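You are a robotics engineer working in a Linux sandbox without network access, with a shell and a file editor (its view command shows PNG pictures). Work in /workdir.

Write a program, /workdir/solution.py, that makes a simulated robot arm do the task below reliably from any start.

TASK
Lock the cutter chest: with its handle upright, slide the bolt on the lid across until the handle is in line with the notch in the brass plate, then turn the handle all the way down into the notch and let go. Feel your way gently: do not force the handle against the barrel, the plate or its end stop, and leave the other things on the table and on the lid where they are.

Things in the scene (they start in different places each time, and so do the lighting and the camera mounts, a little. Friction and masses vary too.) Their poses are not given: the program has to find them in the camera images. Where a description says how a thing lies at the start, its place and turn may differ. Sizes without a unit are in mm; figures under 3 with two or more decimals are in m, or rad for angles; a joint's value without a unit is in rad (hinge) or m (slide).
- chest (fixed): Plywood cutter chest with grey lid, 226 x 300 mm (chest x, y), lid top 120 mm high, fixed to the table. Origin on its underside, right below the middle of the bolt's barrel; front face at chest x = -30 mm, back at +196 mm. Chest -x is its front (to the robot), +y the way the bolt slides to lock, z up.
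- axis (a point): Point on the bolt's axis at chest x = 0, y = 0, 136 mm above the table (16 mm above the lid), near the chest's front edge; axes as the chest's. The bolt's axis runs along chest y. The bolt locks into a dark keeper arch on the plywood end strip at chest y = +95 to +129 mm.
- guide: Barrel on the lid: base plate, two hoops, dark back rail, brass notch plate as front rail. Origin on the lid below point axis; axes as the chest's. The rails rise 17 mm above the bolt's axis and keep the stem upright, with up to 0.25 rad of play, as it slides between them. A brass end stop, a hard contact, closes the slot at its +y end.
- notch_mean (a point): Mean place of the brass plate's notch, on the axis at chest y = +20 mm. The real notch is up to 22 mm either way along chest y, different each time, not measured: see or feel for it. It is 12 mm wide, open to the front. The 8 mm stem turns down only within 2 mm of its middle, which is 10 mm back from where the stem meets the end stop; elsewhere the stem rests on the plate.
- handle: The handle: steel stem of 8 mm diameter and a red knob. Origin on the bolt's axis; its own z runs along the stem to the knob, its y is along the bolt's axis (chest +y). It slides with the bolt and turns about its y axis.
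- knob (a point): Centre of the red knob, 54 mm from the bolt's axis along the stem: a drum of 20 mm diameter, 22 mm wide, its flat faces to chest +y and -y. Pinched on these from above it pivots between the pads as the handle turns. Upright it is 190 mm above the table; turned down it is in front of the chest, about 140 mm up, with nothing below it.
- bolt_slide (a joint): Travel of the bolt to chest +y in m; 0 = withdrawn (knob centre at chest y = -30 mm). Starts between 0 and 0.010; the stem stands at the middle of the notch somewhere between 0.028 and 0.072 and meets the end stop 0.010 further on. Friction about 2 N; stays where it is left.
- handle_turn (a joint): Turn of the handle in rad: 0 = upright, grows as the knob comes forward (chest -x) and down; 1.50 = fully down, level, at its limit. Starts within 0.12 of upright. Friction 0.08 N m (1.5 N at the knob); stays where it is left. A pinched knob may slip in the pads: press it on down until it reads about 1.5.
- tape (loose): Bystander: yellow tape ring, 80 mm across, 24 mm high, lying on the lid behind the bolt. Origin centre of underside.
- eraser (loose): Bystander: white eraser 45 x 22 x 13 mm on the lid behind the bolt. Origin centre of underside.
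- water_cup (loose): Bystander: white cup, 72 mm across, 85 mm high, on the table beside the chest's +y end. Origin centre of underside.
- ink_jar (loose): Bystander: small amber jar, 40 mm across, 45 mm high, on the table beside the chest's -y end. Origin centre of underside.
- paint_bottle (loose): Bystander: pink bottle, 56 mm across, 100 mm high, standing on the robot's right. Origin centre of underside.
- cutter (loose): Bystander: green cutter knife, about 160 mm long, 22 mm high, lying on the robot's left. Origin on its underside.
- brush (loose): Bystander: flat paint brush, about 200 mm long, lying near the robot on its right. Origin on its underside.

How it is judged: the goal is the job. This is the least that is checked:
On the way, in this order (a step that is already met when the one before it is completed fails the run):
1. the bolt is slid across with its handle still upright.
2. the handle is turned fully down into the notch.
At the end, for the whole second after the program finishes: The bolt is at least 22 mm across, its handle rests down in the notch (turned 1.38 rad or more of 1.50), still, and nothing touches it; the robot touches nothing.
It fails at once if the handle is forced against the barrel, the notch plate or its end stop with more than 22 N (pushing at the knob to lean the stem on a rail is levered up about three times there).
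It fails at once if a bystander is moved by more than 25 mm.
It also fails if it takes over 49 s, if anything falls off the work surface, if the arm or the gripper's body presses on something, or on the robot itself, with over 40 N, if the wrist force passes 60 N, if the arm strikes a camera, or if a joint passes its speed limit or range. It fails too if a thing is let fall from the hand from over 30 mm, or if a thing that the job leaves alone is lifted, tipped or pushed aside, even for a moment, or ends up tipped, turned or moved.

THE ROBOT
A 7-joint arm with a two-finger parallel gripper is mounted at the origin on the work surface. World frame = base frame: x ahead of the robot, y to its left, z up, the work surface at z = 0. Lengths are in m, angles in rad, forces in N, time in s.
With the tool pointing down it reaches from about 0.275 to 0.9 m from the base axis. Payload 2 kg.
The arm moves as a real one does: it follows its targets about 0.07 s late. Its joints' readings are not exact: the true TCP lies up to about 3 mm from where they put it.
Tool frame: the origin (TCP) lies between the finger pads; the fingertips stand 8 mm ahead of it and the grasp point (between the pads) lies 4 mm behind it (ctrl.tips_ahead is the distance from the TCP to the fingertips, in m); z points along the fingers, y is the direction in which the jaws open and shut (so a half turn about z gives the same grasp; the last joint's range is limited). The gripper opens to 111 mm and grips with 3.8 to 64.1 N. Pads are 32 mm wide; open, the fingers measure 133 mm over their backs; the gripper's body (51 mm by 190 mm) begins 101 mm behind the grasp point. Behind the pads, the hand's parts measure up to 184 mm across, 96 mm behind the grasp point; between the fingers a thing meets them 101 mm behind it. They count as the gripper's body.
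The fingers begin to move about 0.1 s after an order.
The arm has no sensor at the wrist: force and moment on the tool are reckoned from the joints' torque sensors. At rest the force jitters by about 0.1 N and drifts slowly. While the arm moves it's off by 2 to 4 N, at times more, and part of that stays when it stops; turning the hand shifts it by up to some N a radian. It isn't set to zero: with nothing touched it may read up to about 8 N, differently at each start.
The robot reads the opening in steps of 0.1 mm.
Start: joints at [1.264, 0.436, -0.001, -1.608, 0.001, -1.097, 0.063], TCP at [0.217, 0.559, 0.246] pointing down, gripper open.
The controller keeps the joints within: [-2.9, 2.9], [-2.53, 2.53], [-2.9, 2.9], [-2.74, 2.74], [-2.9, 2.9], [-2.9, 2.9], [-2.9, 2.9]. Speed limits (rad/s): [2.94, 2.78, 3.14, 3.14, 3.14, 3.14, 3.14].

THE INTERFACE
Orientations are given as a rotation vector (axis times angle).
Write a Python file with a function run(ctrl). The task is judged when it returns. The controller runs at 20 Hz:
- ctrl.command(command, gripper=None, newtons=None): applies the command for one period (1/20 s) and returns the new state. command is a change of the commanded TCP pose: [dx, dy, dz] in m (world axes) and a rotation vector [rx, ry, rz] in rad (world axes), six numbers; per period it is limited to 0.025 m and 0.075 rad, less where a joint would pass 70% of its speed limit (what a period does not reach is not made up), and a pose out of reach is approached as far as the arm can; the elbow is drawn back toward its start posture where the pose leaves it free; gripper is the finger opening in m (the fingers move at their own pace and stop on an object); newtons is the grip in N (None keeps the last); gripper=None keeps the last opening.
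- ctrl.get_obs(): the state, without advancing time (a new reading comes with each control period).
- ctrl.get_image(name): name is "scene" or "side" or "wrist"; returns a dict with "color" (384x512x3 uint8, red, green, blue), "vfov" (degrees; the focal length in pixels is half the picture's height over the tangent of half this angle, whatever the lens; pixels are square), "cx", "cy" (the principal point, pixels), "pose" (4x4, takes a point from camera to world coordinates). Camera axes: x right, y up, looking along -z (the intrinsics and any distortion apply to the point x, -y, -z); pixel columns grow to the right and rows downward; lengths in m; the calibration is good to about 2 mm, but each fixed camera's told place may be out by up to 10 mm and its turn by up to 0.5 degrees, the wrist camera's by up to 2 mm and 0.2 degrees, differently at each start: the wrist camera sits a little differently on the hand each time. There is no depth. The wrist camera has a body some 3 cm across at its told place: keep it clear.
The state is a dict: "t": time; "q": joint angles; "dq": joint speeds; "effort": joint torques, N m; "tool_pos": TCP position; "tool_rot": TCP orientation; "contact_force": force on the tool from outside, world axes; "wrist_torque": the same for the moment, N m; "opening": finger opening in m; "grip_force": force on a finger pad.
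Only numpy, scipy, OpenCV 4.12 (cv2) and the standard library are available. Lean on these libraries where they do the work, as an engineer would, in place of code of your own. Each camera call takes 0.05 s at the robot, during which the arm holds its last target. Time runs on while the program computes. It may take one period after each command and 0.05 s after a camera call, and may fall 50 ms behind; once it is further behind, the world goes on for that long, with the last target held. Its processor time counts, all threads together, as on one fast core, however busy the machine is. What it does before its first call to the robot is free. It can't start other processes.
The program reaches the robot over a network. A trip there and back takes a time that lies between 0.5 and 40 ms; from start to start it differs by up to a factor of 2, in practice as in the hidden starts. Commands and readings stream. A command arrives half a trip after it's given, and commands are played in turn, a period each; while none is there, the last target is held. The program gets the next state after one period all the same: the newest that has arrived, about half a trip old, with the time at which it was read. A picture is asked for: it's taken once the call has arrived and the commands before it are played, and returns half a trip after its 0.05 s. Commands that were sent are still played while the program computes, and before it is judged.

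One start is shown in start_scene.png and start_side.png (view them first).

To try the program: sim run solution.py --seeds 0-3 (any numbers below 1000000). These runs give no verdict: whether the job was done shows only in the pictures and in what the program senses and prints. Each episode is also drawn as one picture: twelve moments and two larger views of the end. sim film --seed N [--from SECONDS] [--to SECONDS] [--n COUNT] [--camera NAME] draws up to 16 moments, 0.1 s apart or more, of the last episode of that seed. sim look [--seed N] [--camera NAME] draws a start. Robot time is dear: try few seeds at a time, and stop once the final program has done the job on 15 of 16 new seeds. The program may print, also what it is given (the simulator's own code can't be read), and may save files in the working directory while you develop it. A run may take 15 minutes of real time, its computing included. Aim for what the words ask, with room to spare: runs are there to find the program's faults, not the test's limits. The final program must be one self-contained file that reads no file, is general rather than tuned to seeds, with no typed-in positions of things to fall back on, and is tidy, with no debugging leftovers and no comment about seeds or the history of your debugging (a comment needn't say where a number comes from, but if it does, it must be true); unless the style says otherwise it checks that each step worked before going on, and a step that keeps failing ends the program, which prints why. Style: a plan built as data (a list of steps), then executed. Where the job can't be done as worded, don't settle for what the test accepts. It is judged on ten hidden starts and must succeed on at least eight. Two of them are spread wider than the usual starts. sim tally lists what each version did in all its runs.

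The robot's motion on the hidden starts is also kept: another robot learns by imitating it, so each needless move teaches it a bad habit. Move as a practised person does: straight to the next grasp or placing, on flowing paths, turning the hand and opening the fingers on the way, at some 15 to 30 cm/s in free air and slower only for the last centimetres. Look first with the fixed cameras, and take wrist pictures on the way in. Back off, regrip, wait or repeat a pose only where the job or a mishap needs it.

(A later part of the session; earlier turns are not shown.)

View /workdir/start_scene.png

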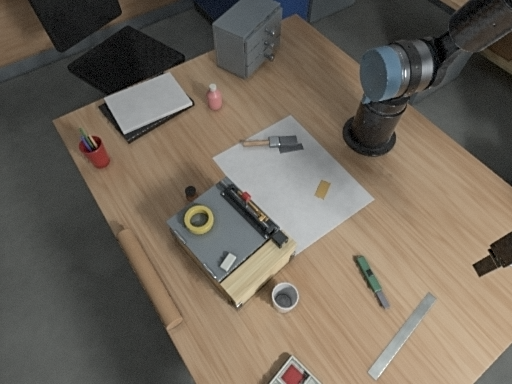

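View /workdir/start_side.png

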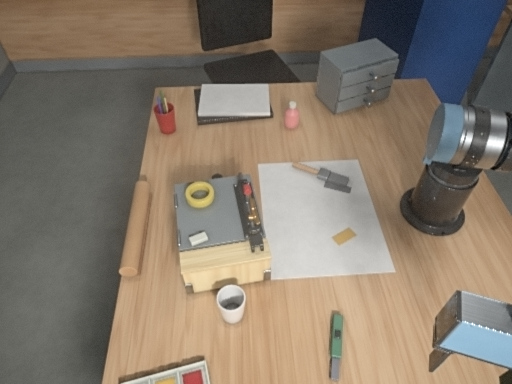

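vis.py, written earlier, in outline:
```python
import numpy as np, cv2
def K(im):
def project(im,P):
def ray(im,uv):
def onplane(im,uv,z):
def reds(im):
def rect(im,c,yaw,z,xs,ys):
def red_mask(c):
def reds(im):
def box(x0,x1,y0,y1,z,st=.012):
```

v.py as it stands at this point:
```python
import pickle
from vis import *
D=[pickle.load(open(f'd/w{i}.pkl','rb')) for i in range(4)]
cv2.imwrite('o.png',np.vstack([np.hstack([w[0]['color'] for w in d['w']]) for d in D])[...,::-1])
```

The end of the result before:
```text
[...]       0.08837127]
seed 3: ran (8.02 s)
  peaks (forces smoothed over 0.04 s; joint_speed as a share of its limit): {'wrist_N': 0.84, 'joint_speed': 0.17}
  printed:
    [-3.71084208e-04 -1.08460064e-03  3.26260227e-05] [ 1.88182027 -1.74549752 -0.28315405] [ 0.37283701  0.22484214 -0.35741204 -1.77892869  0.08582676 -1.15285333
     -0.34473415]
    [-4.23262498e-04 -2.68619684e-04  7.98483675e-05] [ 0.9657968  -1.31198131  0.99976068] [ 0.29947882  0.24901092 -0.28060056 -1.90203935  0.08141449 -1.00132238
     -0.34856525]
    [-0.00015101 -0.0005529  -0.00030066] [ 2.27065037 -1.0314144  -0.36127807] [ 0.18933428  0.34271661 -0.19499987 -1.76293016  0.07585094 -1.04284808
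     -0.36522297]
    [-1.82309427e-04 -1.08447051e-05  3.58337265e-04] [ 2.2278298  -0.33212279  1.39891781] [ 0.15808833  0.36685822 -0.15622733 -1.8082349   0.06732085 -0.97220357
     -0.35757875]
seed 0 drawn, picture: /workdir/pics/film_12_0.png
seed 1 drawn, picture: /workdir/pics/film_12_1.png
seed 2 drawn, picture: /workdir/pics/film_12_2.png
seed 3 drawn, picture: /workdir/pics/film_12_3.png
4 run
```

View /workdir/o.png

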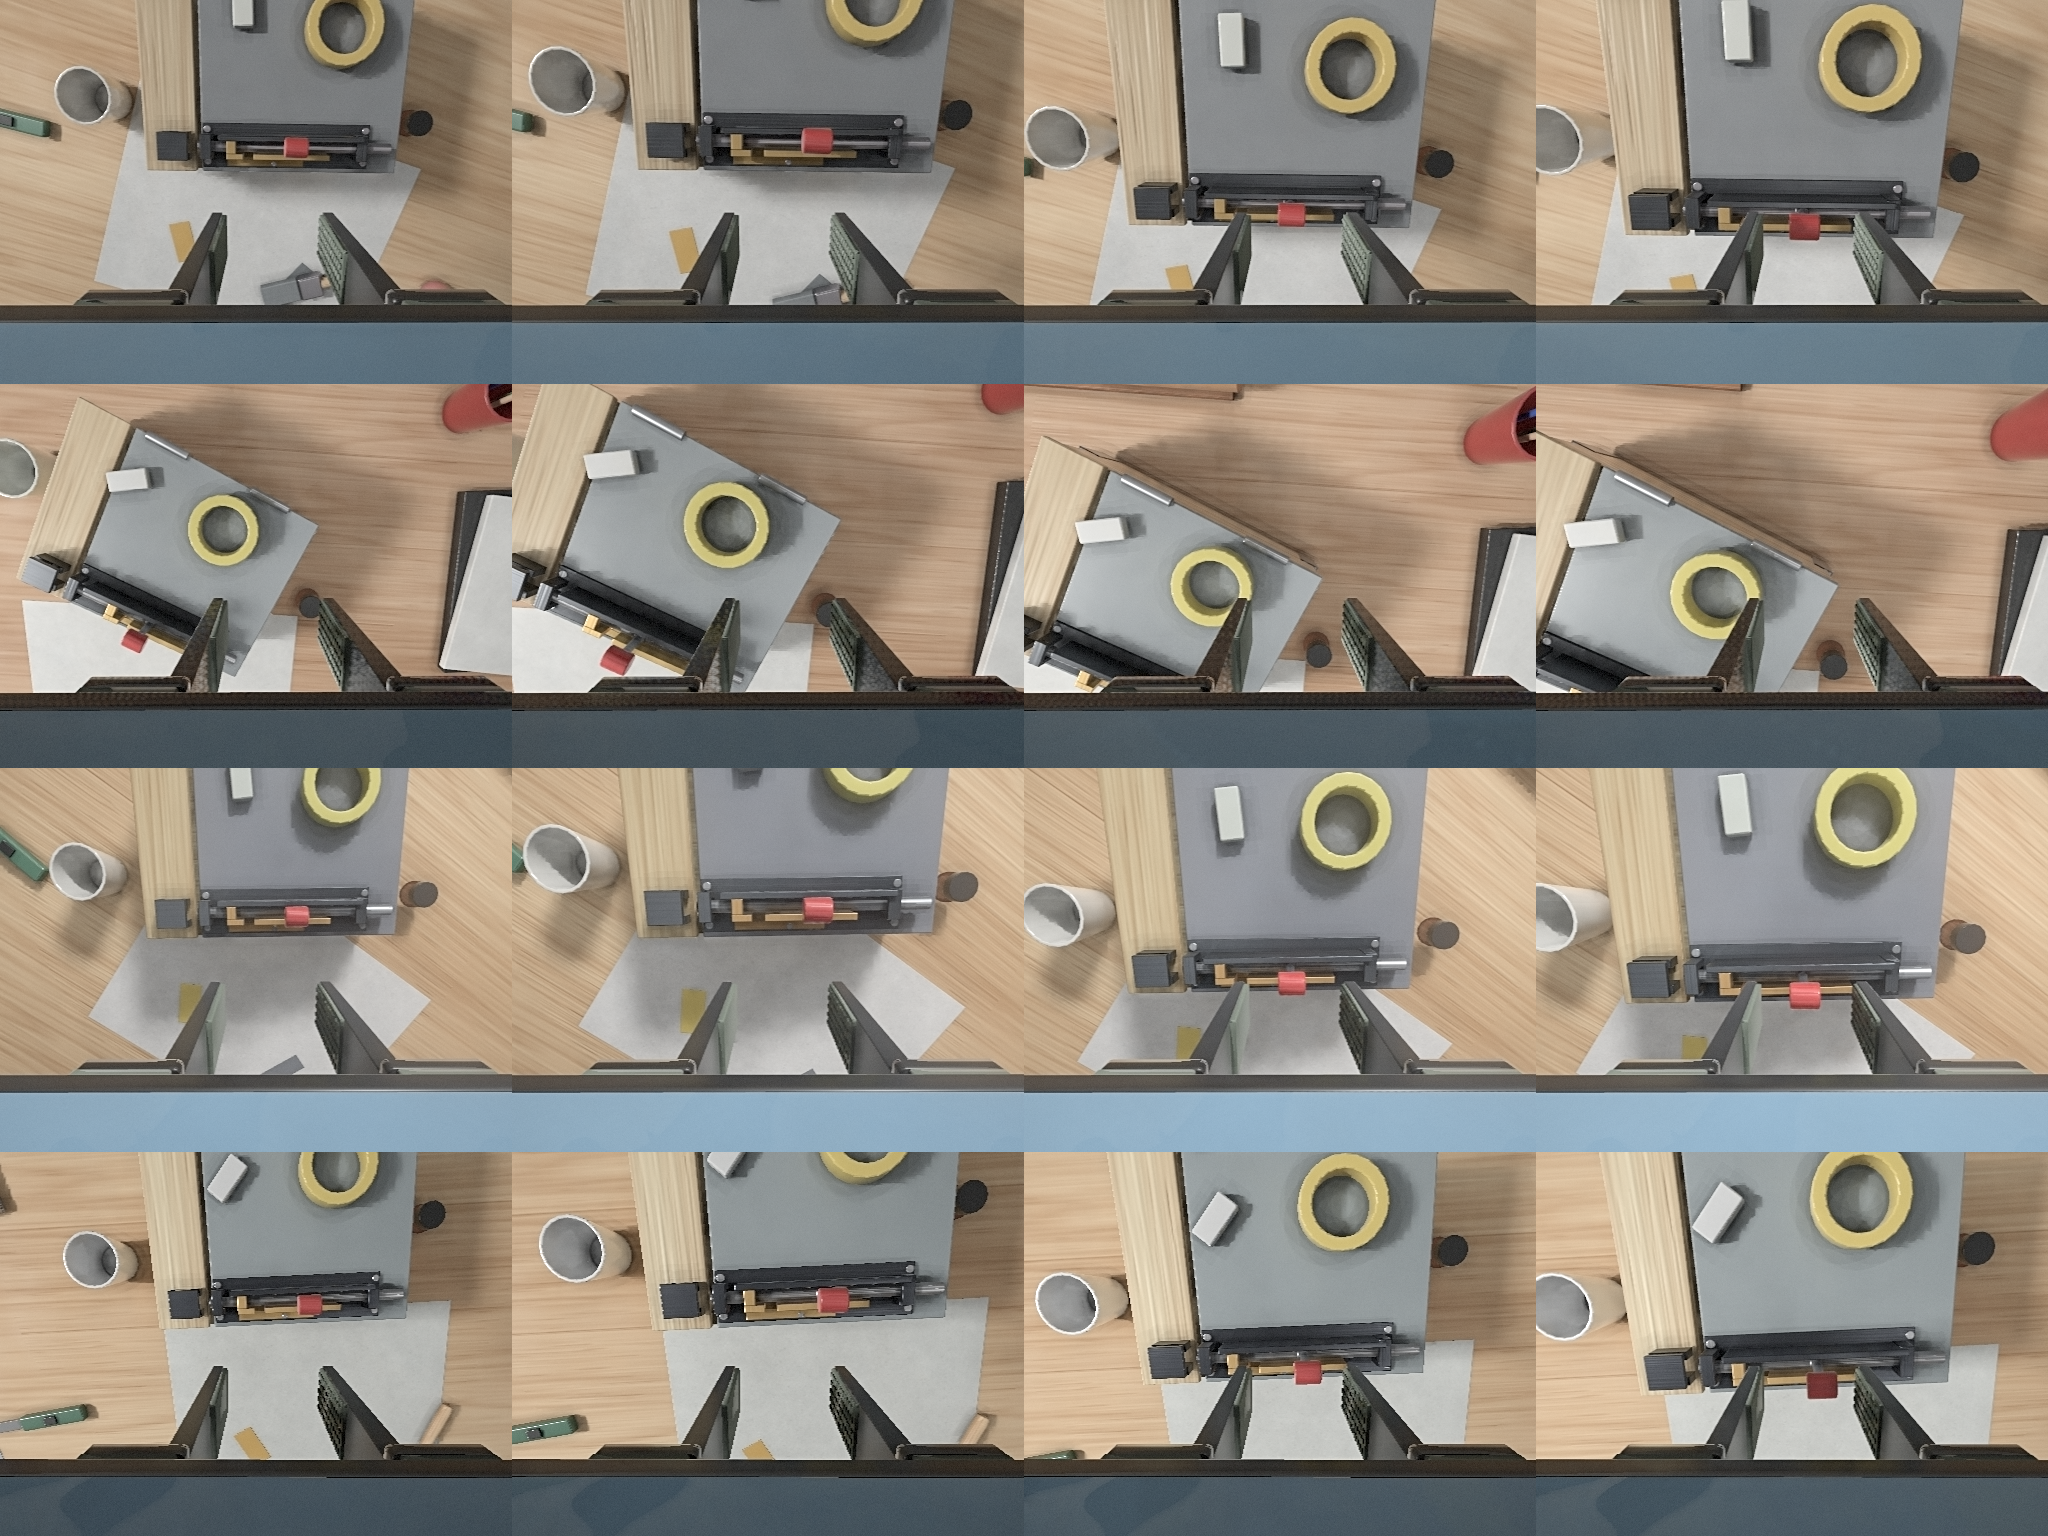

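```bash
cd /workdir; cat > v.py <<'E'
import pickle
from vis import *
D=[pickle.load(open(f'd/w{i}.pkl','rb')) for i in range(4)]
rows=[]
for d in D:
    print(d['k'],d['yaw'])
for d in (D[0],D[2],D[3]):
  r=[]
  for j in (1,2):
    im=d['w'][j][0]
    u,a=[(u,a) for u,a in [(c,s) for c,s in zip(*(lambda t:(t[3][1:],t[2][1:,4]))(cv2.connectedComponentsWithStats(red_mask(im['color']))))] if a>200][0]
    k=onplane(im,u,.193);print(k,a)
    r.append(rect(im,k,d['yaw'],.153,np.arange(.05,-.04,-.00025),np.arange(.14,-.11,-.00025))[:360,:1000])
  rows.append(np.hstack(r))
cv2.imwrite('o.png',np.vstack(rows)[...,::-1])
d=pickle.load(open('d/s3.pkl','rb'))
im=d['scene'];u=project(im,[.566,-.038,.19]).astype(int);print(im['color'][u[1]-4:u[1]+5:2,u[0]-8:u[0]+9:2].reshape(5,-1)); print(im['color'][300,400])
E
python3 v.py
```

View /workdir/o.png

```text
[ 0.52074251 -0.01841787  0.19      ] 0.33161255787892263
[ 0.69936853 -0.20938154  0.19      ] 0.07853981633974483
[0.52393283 0.0531921  0.19      ] 0.6283185307179586
[0.57418272 0.0174836  0.19      ] -0.04363323129985824
[ 0.52069543 -0.0164122   0.193     ] 675
[ 0.52042696 -0.01654653  0.193     ] 605
[0.52197574 0.05433047 0.193     ] 585
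[0.52296968 0.05406056 0.193     ] 605
[0.5685945  0.00685257 0.193     ] 668
[0.56884014 0.00641236 0.193     ] 569
[[ 51  51  52  67  60  61 103  75  76 128  70  70 156  85  84 138  85  81
   90  66  61  65  61  57 138 140 140]
 [ 52  53  53  63  57  57  98  69  70 130  72  71 163  91  88 146  89  80
  146 116 101 116 106  93 119 119 116]
 [ 56  57  58  59  54  54  87  63  63 143  94  92 146  87  80 141  91  76
  152 122  98 133 119  99 114 112 104]
 [ 56  57  58  54  52  52  81  69  69  91  64  61 129  95  86 114  84  64
  128 105  77 139 125 101 108 104  95]
 [ 56  58  59  55  56  56  81  79  79  55  48  45  98  86  77  93  78  58
  136 119  90 139 125 102  92  87  78]]
[185 159 134]
```

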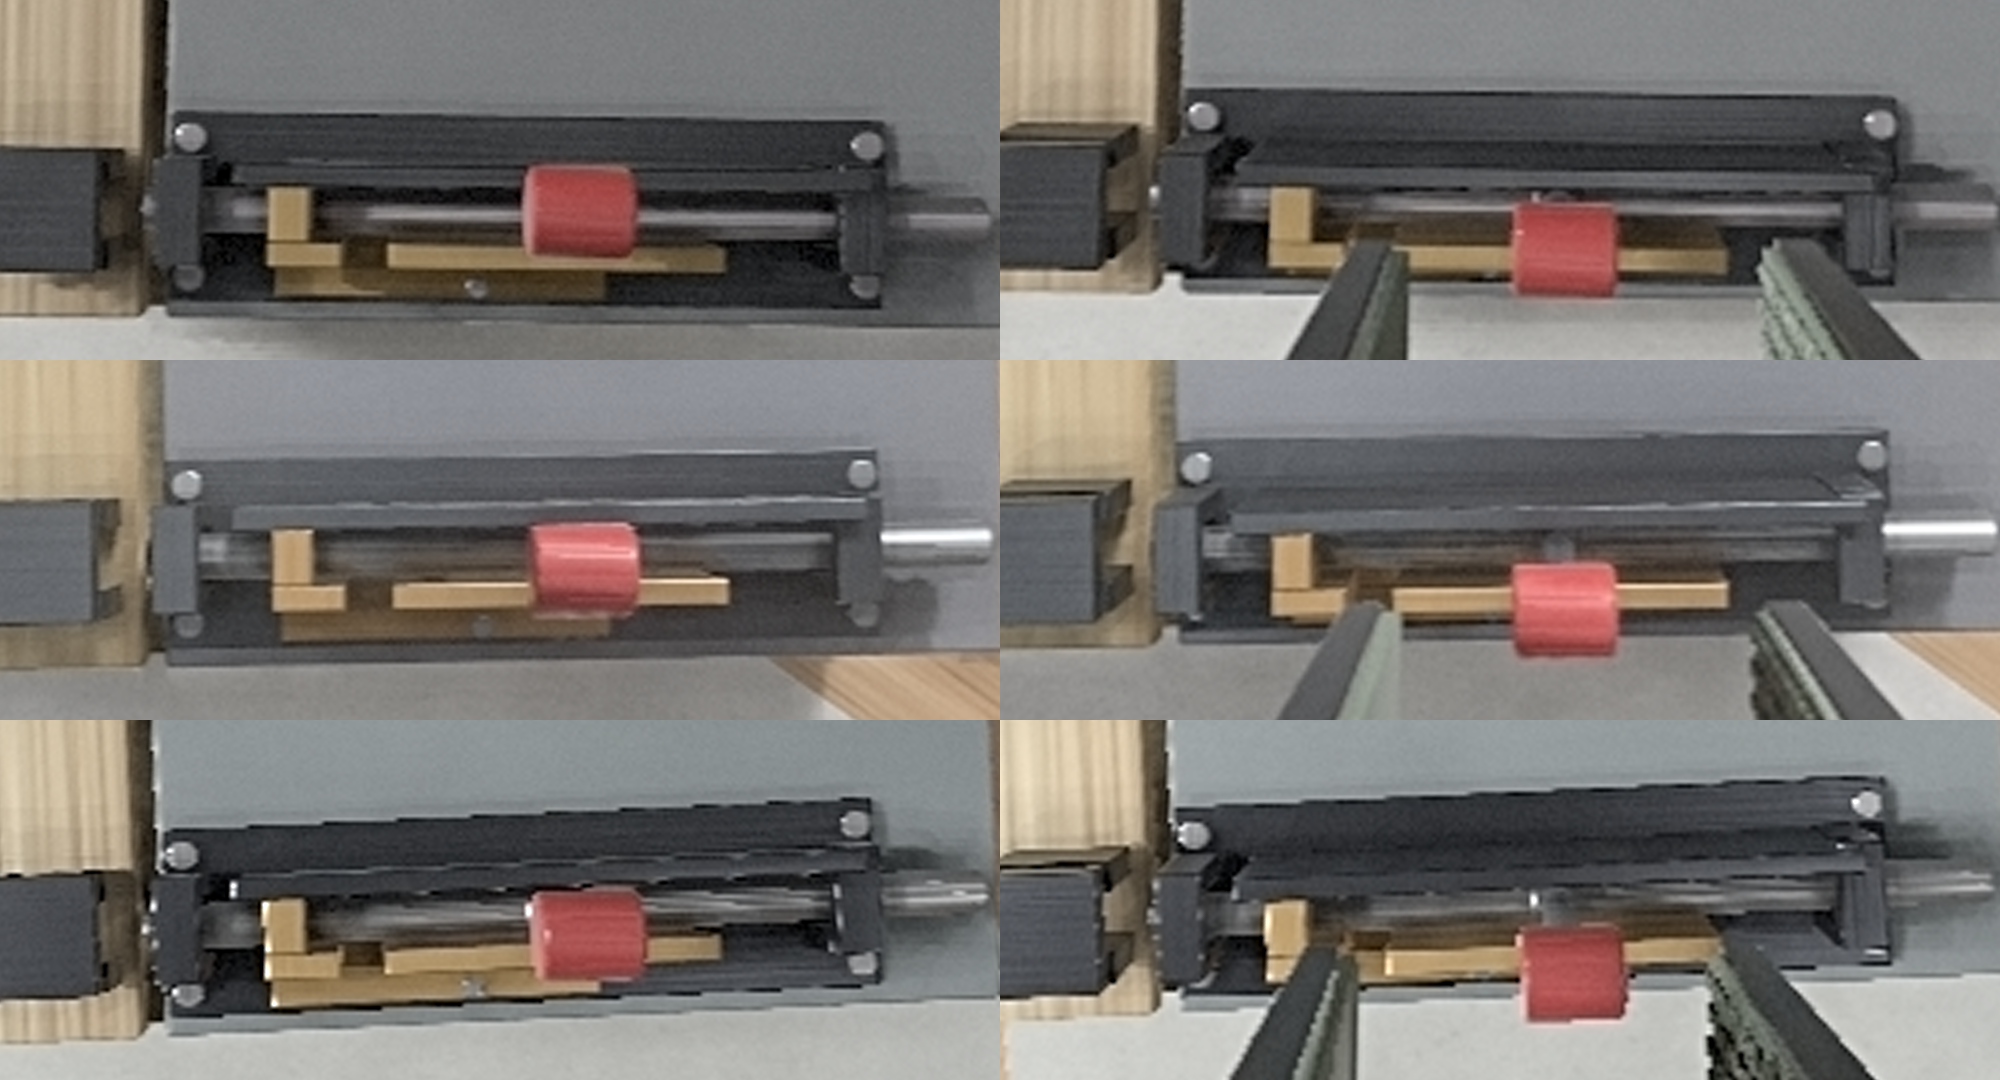

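```bash
cd /workdir; cat > v.py <<'E'
import pickle
from vis import *
from scipy.optimize import minimize
from scipy.ndimage import map_coordinates
D=[pickle.load(open(f'd/w{i}.pkl','rb')) for i in range(4)]
def seg(a,b,n,k):
    t=np.linspace(0,1,k)[:,None]; return np.c_[np.array(a)*(1-t)+np.array(b)*t,np.tile(n,(k,1))]
E={'back':np.r_[seg((-7,-88),(-7,-75),(1,0),8),seg((-7,-35),(-7,-8),(1,0),14)],'front':np.r_[seg((-13,-88),(-13,-75),(-1,0),8),seg((-13,-35),(-13,22),(-1,0),24)],
'n-':seg((-8,-6),(-12,-6),(0,1),5),'n+':seg((-8,6),(-12,6),(0,-1),5),'s-':seg((-5,14),(5,14),(0,-1),10),'s+':seg((-12,24),(5,24),(0,1),14),'sb':seg((7,15),(7,23),(1,0),8),'end':seg((-8,-90),(-12,-90),(0,-1),5)}
A=np.vstack(list(E.values()))
def samp(im,F,p,xy):
    c,s=np.cos(p[2]),np.sin(p[2]);xy=xy/1000
    uv=project(im,np.c_[p[0]+c*xy[:,0]-s*xy[:,1],p[1]+s*xy[:,0]+c*xy[:,1],np.full(len(xy),.153)])
    return map_coordinates(F,uv.T[::-1],order=1)
T=[]
for d in (D[0],D[2],D[3]):
  for j in (0,1):
    im=d['w'][j][0];c=im['color'].astype(float);F=cv2.GaussianBlur(c[...,0]-.7*c[...,2],(0,0),.6)
    sc=lambda p,w=.8:-(samp(im,F,p,A[:,:2]-w*A[:,2:])-samp(im,F,p,A[:,:2]+w*A[:,2:])).mean()
    k=d['k'];y=d['yaw']
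    g=min([(k[0]+a*np.cos(y)-b*np.sin(y),k[1]+a*np.sin(y)+b*np.cos(y),y+e) for a in np.arange(-.015,.015,.002) for b in np.arange(.02,.08,.002) for e in np.arange(-.08,.08,.02)],key=lambda p:sc(p,2))
    r=minimize(sc,g,method='Nelder-Mead',options=dict(initial_simplex=g+np.r_[np.zeros((1,3)),np.diag([.001,.001,.01])],xatol=1e-5));p=r.x
    o={}
    for n,e in E.items():
        ts=np.arange(-2,2,.05);v=[(samp(im,F,p,e[:,:2]+(t-.6)*e[:,2:])-samp(im,F,p,e[:,:2]+(t+.6)*e[:,2:])).mean() for t in ts];o[n]=(round(ts[np.argmax(v)],2).item(),int(max(v)))
    print(p.round(4),round(r.fun),o)
    T.append(rect(im,p,p[2],.153,np.arange(.035,-.035,-.0002)[:350],np.arange(.07,-.13,-.0002)[:1000]))
    for x in(-.013,-.007,0,.007,.013): T[-1][int(round((.035-x)/.0002)),::10]=(0,255,0)
cv2.imwrite('o.png',np.vstack([np.hstack(T[i:i+2]) for i in(0,2,4)])[...,::-1])
E
python3 v.py
```

View /workdir/o.png

```text
[0.5007 0.0292 0.319 ] -24 {'back': (-0.3, 18), 'front': (-0.1, 13), 'n-': (0.35, 23), 'n+': (0.5, 15), 's-': (0.75, 22), 's+': (0.2, 33), 'sb': (0.15, 24), 'end': (0.65, 13)}
[0.5009 0.0289 0.3218] -27 {'back': (-0.05, 20), 'front': (-0.2, 15), 'n-': (-0.1, 24), 'n+': (0.55, 18), 's-': (0.45, 25), 's+': (-0.15, 31), 'sb': (0.1, 32), 'end': (0.4, 16)}
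[0.4943 0.094  0.6509] -28 {'back': (-0.05, 28), 'front': (0.5, 15), 'n-': (0.45, 19), 'n+': (0.45, 18), 's-': (0.0, 22), 's+': (0.0, 26), 'sb': (-0.15, 31), 'end': (0.2, 23)}
[0.4945 0.0937 0.6485] -33 {'back': (0.0, 33), 'front': (0.3, 20), 'n-': (0.0, 24), 'n+': (-0.05, 23), 's-': (0.05, 27), 's+': (-0.1, 31), 'sb': (0.0, 32), 'end': (0.0, 29)}
[0.5697 0.0574 0.0045] -28 {'back': (-0.15, 26), 'front': (-0.25, 12), 'n-': (0.5, 14), 'n+': (1.05, 13), 's-': (0.65, 28), 's+': (0.2, 39), 'sb': (0.05, 31), 'end': (0.15, 19)}
[0.5699 0.057  0.0044] -33 {'back': (-0.1, 29), 'front': (-0.3, 13), 'n-': (0.3, 26), 'n+': (0.95, 16), 's-': (0.25, 30), 's+': (0.2, 50), 'sb': (-0.2, 36), 'end': (-0.3, 23)}
```

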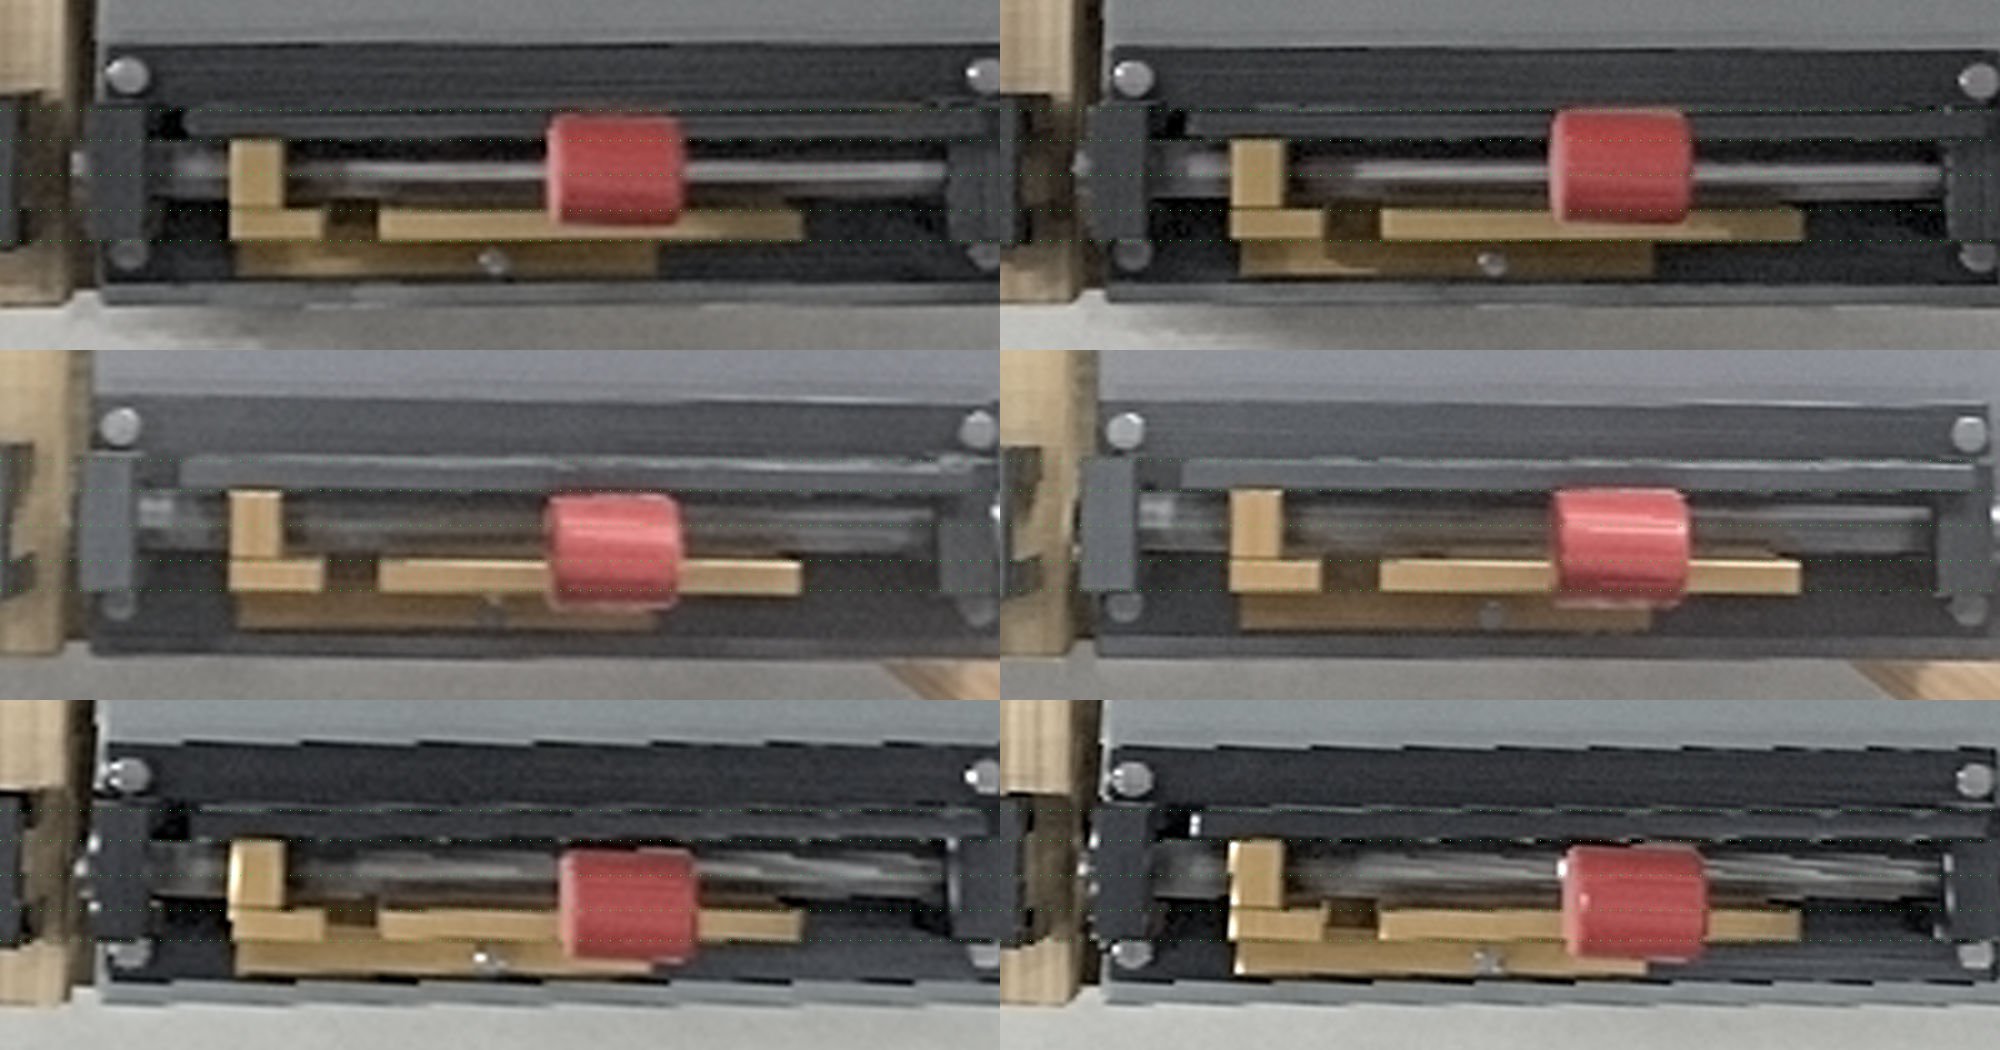

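```bash
cd /workdir; cat > solution.py <<'E'
"""Lock the cutter chest: pinch the knob, slide the bolt to the notch, turn the handle down.

The fixed cameras place the chest roughly. A wrist picture on the way in and one with the knob
in hand place the notch. Forces guard every move made with the knob in hand.
Lengths are in m, angles in rad, forces in N. "Bolt frame": the chest's axes, with the origin
on the table below the point where the notch's middle lies on the bolt's axis.
"""
from collections import deque
from dataclasses import dataclass

import cv2
import numpy as np
from scipy.ndimage import map_coordinates
from scipy.optimize import minimize
from scipy.spatial.transform import Rotation

DT = 0.05

# The chest and its bolt.
LID_Z = 0.120
AXIS_Z = 0.136
PLATE_Z = 0.153
STEM = 0.054
KNOB_Z = AXIS_Z + STEM
KNOB_WIDTH = 0.022
KNOB_START_Y = -0.025       # chest y of the knob, in the middle of its range at the start
TRAVEL = (0.018, 0.072)     # range of the knob's way from its start to the notch
STOP_TO_NOTCH = 0.010
TURN_DOWN = 1.50

# The hand.
GRASP_DEPTH = 0.005         # the TCP lies this far below the pinched knob's centre
OPENING = 0.046
GRIP = 6.0
CRUISE = 0.28
ACCELERATION = 0.6


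class StepFailed(Exception):
    """A step did not have the effect it should have had."""


# ---------------------------------------------------------------- geometry

@dataclass
class Frame:
    """A frame on the table, turned about the vertical."""
    x: float
    y: float
    yaw: float

    @property
    def axes(self):
        c, s = np.cos(self.yaw), np.sin(self.yaw)
        return np.array([[c, -s, 0], [s, c, 0], [0, 0, 1]])

    def to_world(self, points):
        return np.asarray(points) @ self.axes.T + [self.x, self.y, 0]

    def to_local(self, points):
        return (np.asarray(points) - [self.x, self.y, 0]) @ self.axes

    def moved(self, dx, dy, dyaw=0.0):
        x, y, _ = self.to_world([dx, dy, 0])
        return Frame(x, y, self.yaw + dyaw)


def knob_at(y, turn):
    """The knob's centre in the bolt frame."""
    return np.array([-STEM * np.sin(turn), y, AXIS_Z + STEM * np.cos(turn)])


def ease(count):
    """Shares of the way, one a period, for a smooth move from rest to rest."""
    u = np.arange(1, count + 1) / count
    return u - np.sin(2 * np.pi * u) / (2 * np.pi)


def sweep(corners, v_start=0.0, v_end=0.0, v_max=CRUISE):
    """Points, one a period, along the cubic Bezier curve with these four control points."""
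    u = np.linspace(0, 1, 400)[:, None]
    curve = np.hstack([(1 - u) ** 3, 3 * u * (1 - u) ** 2, 3 * u * u * (1 - u), u ** 3]) @ corners
    ds = np.linalg.norm(np.diff(curve, axis=0), axis=1) + 1e-9
    s = np.cumsum(ds) - ds / 2
    speed = np.minimum(np.sqrt(v_start ** 2 + 2 * ACCELERATION * s),
                       np.sqrt(v_end ** 2 + ACCELERATION * (ds.sum() - s)))
    t = np.r_[0, np.cumsum(ds / np.minimum(speed, v_max))]
    ticks = np.linspace(0, t[-1], int(np.ceil(t[-1] / DT)) + 1)[1:]
    return np.column_stack([np.interp(ticks, t, axis) for axis in curve.T])


# ---------------------------------------------------------------- vision

class Picture:
    """A camera picture with its pinhole model."""

    def __init__(self, shot):
        self.color = shot["color"]
        self.focal = self.color.shape[0] / 2 / np.tan(np.radians(shot["vfov"]) / 2)
        self.centre = np.array([shot["cx"], shot["cy"]])
        self.axes = shot["pose"][:3, :3] * [1, -1, -1]
        self.eye = shot["pose"][:3, 3]

    def project(self, points):
        seen = (points - self.eye) @ self.axes
        return self.centre + self.focal * seen[..., :2] / seen[..., 2:]

    def on_level(self, pixel, z):
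        """The point at height z that is seen at this pixel."""
        ray = self.axes @ np.r_[(pixel - self.centre) / self.focal, 1]
        return self.eye + ray * (z - self.eye[2]) / ray[2]

    def sample(self, layer, points):
        pixels = self.project(points)
        return map_coordinates(layer, [pixels[..., 1], pixels[..., 0]], order=1)

    def knob_candidates(self, z):
        """Centres of the red blobs that have about the knob's size if they lie at height z."""
        r, g, b = cv2.split(self.color.astype(np.float32))
        red = ((r - g > 0.30 * r) & (r - g > 15) & (g - b < 0.35 * (r - g))).astype(np.uint8)
        found = []
        for outline in cv2.findContours(red, cv2.RETR_EXTERNAL, cv2.CHAIN_APPROX_SIMPLE)[0]:
            blob = cv2.moments(cv2.convexHull(outline))
            if blob["m00"] < 6:
                continue
            point = self.on_level(np.array([blob["m10"], blob["m01"]]) / blob["m00"], z)
            depth = (point - self.eye) @ self.axes[:, 2]
            if depth > 0 and 0.4 < np.sqrt(blob["m00"]) * depth / self.focal / KNOB_WIDTH < 1.6:
                found.append(point)
        return found


def placed(poses, points):
    """The model points in the world, for each row (x, y, yaw) of poses."""
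    x, y, yaw = np.atleast_2d(poses).T[..., None]
    c, s = np.cos(yaw), np.sin(yaw)
    px, py, pz = points.T
    return np.stack(np.broadcast_arrays(x + c * px - s * py, y + s * px + c * py, pz), axis=-1)


def poses_around(frame, dxs, dys, dyaws):
    offsets = np.stack(np.meshgrid(dxs, dys, dyaws), axis=-1).reshape(-1, 3)
    poses = frame.to_world(offsets)
    poses[:, 2] += frame.yaw
    return poses


def patch(x_range, y_range, z, pitch):
    x, y = np.meshgrid(np.arange(*x_range, pitch), np.arange(*y_range, pitch) - KNOB_START_Y)
    return np.column_stack([x.ravel(), y.ravel(), np.full(x.size, z)])


# Grey lid, plywood strip and dark ironwork, as points about the upright knob.
CHEST_PATCHES = (
    patch((0.040, 0.195), (-0.130, 0.085), LID_Z, 0.015),
    patch((0.030, 0.195), (0.105, 0.146), LID_Z, 0.010),
    np.vstack([patch((0.012, 0.021), (-0.085, 0.085), AXIS_Z, 0.008),
               patch((-0.008, 0.009), (0.100, 0.125), 0.145, 0.008)]),
)


def chest_candidates(picture):
    """(match of 0 to 1, frame below the knob) for each red blob in a fixed camera's picture."""
    color = cv2.GaussianBlur(picture.color, (0, 0), 1).astype(np.float32)
    value = color.mean(axis=2)
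    warmth = (color[..., 0] - color[..., 2]) / (value + 1)
    yaws = np.radians(np.arange(-90, 91, 2))
    layers = [layer.astype(np.float32)
              for layer in ((warmth < 0.15) & (value > 65), warmth > 0.2, value < 70)]
    found = []
    for x, y, _ in picture.knob_candidates(KNOB_Z):
        poses = poses_around(Frame(x, y, 0), 0, 0, yaws)
        match = np.mean([picture.sample(layer, placed(poses, points)).mean(axis=1)
                         for layer, points in zip(layers, CHEST_PATCHES)], axis=0)
        yaw = np.average(yaws, weights=np.maximum(match - 0.95 * match.max(), 1e-9))
        found.append((match.max(), Frame(x, y, yaw)))
    return found


def edge(start, end, outward, count):
    points = np.linspace((*start, PLATE_Z), (*end, PLATE_Z), count)
    return np.hstack([points, np.tile((*outward, 0), (count, 1))])


# Outline of the brass plate's top face in the bolt frame: points and their outward normals.
PLATE_EDGES = np.vstack([
    edge((-0.007, -0.088), (-0.007, -0.008), (1, 0), 28),     # long part, back
    edge((-0.013, -0.088), (-0.013, -0.008), (-1, 0), 28),    # long part, front
    edge((-0.013, 0.008), (-0.013, 0.022), (-1, 0), 6),       # short part, front
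    edge((-0.012, -0.006), (-0.008, -0.006), (0, 1), 6),      # the notch's two walls
    edge((-0.012, 0.006), (-0.008, 0.006), (0, -1), 6),
    edge((-0.005, 0.014), (0.005, 0.014), (0, -1), 14),       # end stop: near face,
    edge((-0.012, 0.024), (0.005, 0.024), (0, 1), 14),        # far face
    edge((0.007, 0.015), (0.007, 0.023), (1, 0), 8),          # and back
])


def plate_contrast(picture, brass, edges, poses, reach):
    """For each pose: how much more brass-like the picture is inside the outline than outside."""
    points, step = edges[:, :3], reach * edges[:, 3:]
    rise = (picture.sample(brass, placed(poses, points - step))
            - picture.sample(brass, placed(poses, points + step)))
    return (np.sign(rise) * np.sqrt(np.abs(rise))).mean(axis=1)


def brass_layer(picture):
    r, g, b = cv2.split(picture.color.astype(np.float32))
    return cv2.GaussianBlur(np.minimum(r, 1.4 * g) - 0.7 * b, (0, 0), 0.6)


def find_plate(picture, below_knob):
    """The bolt frame and the contrast of its outline, from a clear view of the plate."""
    brass = brass_layer(picture)
    poses = poses_around(below_knob, np.arange(-0.012, 0.0121, 0.002),
                         np.arange(TRAVEL[0] - 0.004, TRAVEL[1] + 0.005, 0.002),
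                         np.arange(-0.16, 0.161, 0.04))
    start = poses[plate_contrast(picture, brass, PLATE_EDGES[::2], poses, 0.002).argmax()]
    for reach, dx, dyaw in ((0.0015, 0.0007, 0.012), (0.0008, 0.0003, 0.004), (0.0008, 0.0001, 0.0015)):
        steps = np.arange(-2, 3)
        poses = poses_around(Frame(*start), dx * steps, dx * steps, dyaw * steps)
        contrast = plate_contrast(picture, brass, PLATE_EDGES, poses, reach)
        start = poses[contrast.argmax()]
    return Frame(*start), contrast.max()


def find_plate_past_fingers(picture, bolt, knob_y):
    """The bolt frame again, shifted to fit the part of the plate beyond the closed fingers."""
    edges = PLATE_EDGES[PLATE_EDGES[:, 1] > knob_y + 0.028]
    poses = poses_around(bolt, np.arange(-0.003, 0.0031, 0.0005), np.arange(-0.004, 0.0041, 0.0001), 0)
    contrast = plate_contrast(picture, brass_layer(picture), edges, poses, 0.0007)
    return Frame(*poses[contrast.argmax()]), contrast.max()


def find_knob(picture, expected, within):
    """The knob's centre, taken to be at the expected height."""
    near = [p for p in picture.knob_candidates(expected[2]) if np.linalg.norm(p - expected) < within]
    if not near:
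        raise StepFailed("the wrist camera does not see the knob where it should be")
    return min(near, key=lambda p: np.linalg.norm(p - expected))


# ---------------------------------------------------------------- the arm

class Arm:
    """Sends poses to the controller and keeps the latest state."""

    def __init__(self, ctrl):
        self.ctrl = ctrl
        self.state = ctrl.get_obs()
        self.target = self.state["tool_pos"].copy()
        self.turn = Rotation.from_rotvec(self.state["tool_rot"])
        self.forces = deque([self.state["contact_force"]], maxlen=3)

    @property
    def position(self):
        return self.state["tool_pos"]

    @property
    def force(self):
        return np.mean(self.forces, axis=0)

    def look(self, camera):
        return Picture(self.ctrl.get_image(camera))

    def step(self, point=None, turn=None, opening=None):
        """One period toward this TCP position and orientation."""
        point = self.target if point is None else point
        turn = self.turn if turn is None else turn
        change = np.r_[point - self.target, (turn * self.turn.inv()).as_rotvec()]
        self.state = self.ctrl.command(change, gripper=opening, newtons=GRIP)
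        self.target, self.turn = point, turn
        self.forces.append(self.state["contact_force"])

    def follow(self, points, yaw=None, opening=None):
        """Runs through the points while the hand turns to point down at this yaw."""
        start = self.turn
        goal = start if yaw is None else Rotation.from_euler("xz", [np.pi, yaw])
        swing = (goal * start.inv()).as_rotvec()
        for point, share in zip(points, ease(len(points))):
            self.step(point, Rotation.from_rotvec(share * swing) * start, opening)


# ---------------------------------------------------------------- the steps

class Job:
    """The steps of the job and what they have found out."""

    def __init__(self, ctrl):
        self.arm = Arm(ctrl)
        self.rough = None       # frame below the knob, from the fixed cameras
        self.bolt = None        # the bolt frame
        self.y = None           # the knob's place along the bolt; the notch is at 0
        self.turn = None        # the handle's turn
        self.hold = None        # TCP less knob centre, world axes

    def locate_chest(self):
        found = [c for name in ("scene", "side") for c in chest_candidates(self.arm.look(name))]
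        match, best = max(found, key=lambda c: c[0], default=(0, None))
        if match < 0.6:
            raise StepFailed("no chest with a red knob in the fixed cameras' pictures")
        self.rough = Frame(*np.mean([(f.x, f.y, f.yaw) for m, f in found if m > match - 0.15
                                     and np.hypot(f.x - best.x, f.y - best.y) < 0.03], axis=0))

    def approach(self, view, speed):
        arm = self.arm
        view = np.array(view) + [0, 0, KNOB_Z]
        end = self.rough.to_world(view)
        onward = self.rough.to_world([0, 0, KNOB_Z + 0.05]) - end
        way = end - arm.target
        lead = min(1.5, np.linalg.norm(way) / 0.2)
        arm.follow(sweep([arm.target, arm.target + way * [0.3, 0.3, 1], end - lead * onward, end], v_end=speed),
                   self.rough.yaw, OPENING)
        picture = arm.look("wrist")
        knob = find_knob(picture, self.rough.to_world([0, 0, KNOB_Z]), 0.04)
        self.bolt, contrast = find_plate(picture, Frame(knob[0], knob[1], self.rough.yaw))
        x, self.y, _ = self.bolt.to_local(knob)
        self.turn = np.arcsin(np.clip(-x / STEM, -1, 1))
        print("plate", self.bolt, contrast, self.y, self.turn, self.rough)

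    def pinch(self, speed):
        arm = self.arm
        knob = self.bolt.to_world(knob_at(self.y, self.turn))
        end = knob + self.bolt.axes @ [0, 0.001, -GRASP_DEPTH]
        above = end + [0, 0, 0.05]
        arm.follow(sweep([arm.target, (arm.target + above) / 2, above, end], speed, 0, 0.15), self.bolt.yaw)
        for _ in range(30):
            arm.step(opening=0.0)
            if arm.state["grip_force"] > 0.6 * GRIP:
                break
        arm.step()
        arm.step()
        picture = arm.look("wrist")
        knob = find_knob(picture, knob, 0.012)
        first = self.bolt
        self.bolt, contrast = find_plate_past_fingers(picture, self.bolt, self.y)
        x, self.y, _ = self.bolt.to_local(knob)
        print("held", first.to_local([self.bolt.x, self.bolt.y, 0]), contrast, self.y, -x / STEM, arm.state["opening"])
        self.hold = arm.position - self.bolt.to_world(knob_at(self.y, self.turn))

    def carry(self, y, turn, seconds):
        y0, turn0 = self.y, self.turn
        for share in ease(round(seconds / DT)):
            self.y, self.turn = y0 + share * (y - y0), turn0 + share * (turn - turn0)
            self.arm.step(self.bolt.to_world(knob_at(self.y, self.turn)) + self.hold)

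    def slide(self):
        self.carry(0, 0, 1.2)
        for _ in range(3):
            self.arm.step()
        self.arm.look("wrist")

    def turn_down(self):
        self.carry(0, 1.4, 2.5)
        self.arm.look("wrist")
        for _ in range(30):
            self.carry(0, self.turn + 0.008, DT)
        self.arm.look("wrist")

    def let_go(self):
        arm = self.arm
        for _ in range(8):
            arm.step(opening=OPENING)
        arm.look("wrist")
        arm.follow(sweep(np.linspace(arm.target, arm.target + [0, 0, 0.07], 4)))
        arm.step()
        arm.look("wrist")


PLAN = [
    (Job.locate_chest, {}),
    (Job.approach, {"view": (-0.045, 0.035, 0.07), "speed": 0.05}),
    (Job.pinch, {"speed": 0.05}),
    (Job.slide, {}),
    (Job.turn_down, {}),
    (Job.let_go, {}),
]


def run(ctrl):
    job = Job(ctrl)
    for step, settings in PLAN:
        step(job, **settings)
E
cat > wrap.txt <<'E'

_run=run
def run(ctrl):
    import pickle,time
    L=dict(obs=[],ims=[],cmd=[]); H={}
    class W:
        tips_ahead=ctrl.tips_ahead
        def get_obs(s): return ctrl.get_obs()
        def command(s,c,**k):
            o=ctrl.command(c,**k); j=H.get('j'); L['obs'].append(o); L['cmd'].append((np.array(c),j.y,j.turn)); return o
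        def get_image(s,n):
            im=ctrl.get_image(n); L['ims'].append((n,len(L['obs']),im)); return im
    oi=Job.__init__
    def ni(s,c): oi(s,c); H['j']=s; L['p0']=s.arm.target.copy()
    Job.__init__=ni
    try: _run(W())
    finally:
        Job.__init__=oi
        b=H['j'].bolt; L['bolt']=b and (b.x,b.y,b.yaw)
        n='d/r%d.pkl'%(time.time_ns()//1000%10**11); print(n); pickle.dump(L,open(n,'wb'))
E
cat > t.py <<'E'
import pickle,time
from solution import *
for i in range(8):
    d=pickle.load(open(f'd/s{i}.pkl','rb'))
    for n in('scene','side'):
        t=time.time();c=chest_candidates(Picture(d[n]));print(i,n,[(round(float(m),2),np.round([f.x,f.y,f.yaw],3).tolist()) for m,f in sorted(c,key=lambda t:-t[0])[:2]],round(time.time()-t,3))
for i in (0,2,3):
    d=pickle.load(open(f'd/w{i}.pkl','rb'))
    for j in range(4):
        t=time.time();p=Picture(d['w'][j][0]);k=find_knob(p,d['k'],.04);b,c=find_plate(p,Frame(k[0],k[1],d['yaw']));print(np.round([b.x,b.y,b.yaw,c],4),b.to_local(k).round(4),time.time()-t)
E
python3 t.py
```

```text
0 scene [(0.84, [0.523, -0.015, 0.293]), (0.34, [0.436, -0.228, -1.247])] 0.014
0 side [(0.91, [0.519, -0.022, 0.326]), (0.34, [0.707, 0.513, -1.571])] 0.009
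1 scene [(0.89, [0.529, 0.055, 0.582]), (0.43, [0.474, -0.298, -0.782])] 0.011
1 side [(0.87, [0.521, 0.052, 0.615]), (0.34, [0.71, 0.517, -1.564])] 0.01
2 scene [(0.84, [0.568, 0.017, -0.021]), (0.4, [0.447, -0.28, -0.782])] 0.011
2 side [(0.88, [0.579, 0.018, -0.014]), (0.35, [0.721, 0.526, -1.54])] 0.009
3 scene [(0.81, [0.56, -0.051, -0.434]), (0.42, [0.446, -0.306, -0.894])] 0.011
3 side [(0.83, [0.566, -0.038, -0.405]), (0.34, [0.707, 0.515, -1.552])] 0.009
4 scene [(0.93, [0.575, -0.051, 0.088]), (0.43, [0.503, -0.296, -0.942])] 0.011
4 side [(0.84, [0.573, -0.044, 0.131]), (0.32, [0.704, 0.509, -1.552])] 0.009
5 scene [(0.88, [0.524, -0.044, 0.032]), (0.45, [0.473, -0.304, -0.821])] 0.011
5 side [(0.89, [0.534, -0.045, 0.036]), (0.4, [0.44, -0.249, -0.971])] 0.011
6 scene [(0.86, [0.572, -0.015, 0.051]), (0.39, [0.509, -0.257, -1.039])] 0.011
6 side [(0.84, [0.578, -0.007, 0.062])] 0.008
7 scene [(0.89, [0.588, -0.126, 0.119]), (0.22, [0.755, 0.457, -1.571])] 0.009
7 side [(0.92, [0.579, -0.121, 0.14])] 0.008
[0.5008 0.0292 0.3146 4.5832] [ 0.0051 -0.0494  0.19  ] 0.03930377960205078
[0.5009 0.0288 0.3146 5.0264] [ 0.0049 -0.0489  0.19  ] 0.02950143814086914
[0.5007 0.0281 0.3196 4.8152] [ 0.0042 -0.0485  0.19  ] 0.030298471450805664
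[0.5009 0.0279 0.3196 4.6085] [ 0.0041 -0.0488  0.19  ] 0.030631065368652344
[0.4943 0.0942 0.6508 4.6395] [-0.0008 -0.0486  0.19  ] 0.029494047164916992
[0.4947 0.0937 0.6523 4.8004] [-0.0015 -0.0486  0.19  ] 0.029084205627441406
[0.4945 0.0929 0.6483 5.4427] [-0.0007 -0.048   0.19  ] 0.028865337371826172
[0.4945 0.0928 0.6483 5.0037] [-0.0008 -0.0483  0.19  ] 0.028363943099975586
[0.5699 0.0573 0.0099 4.5383] [-0.0023 -0.0509  0.19  ] 0.037224531173706055
[0.5701 0.0571 0.0139 4.66  ] [-0.0026 -0.0507  0.19  ] 0.03046727180480957
[0.5694 0.0563 0.0059 4.5436] [-0.0017 -0.05    0.19  ] 0.03083205223083496
[5.6990e-01 5.6300e-02 1.9000e-03 4.1429e+00] [-0.0019 -0.0502  0.19  ] 0.030669212341308594
```

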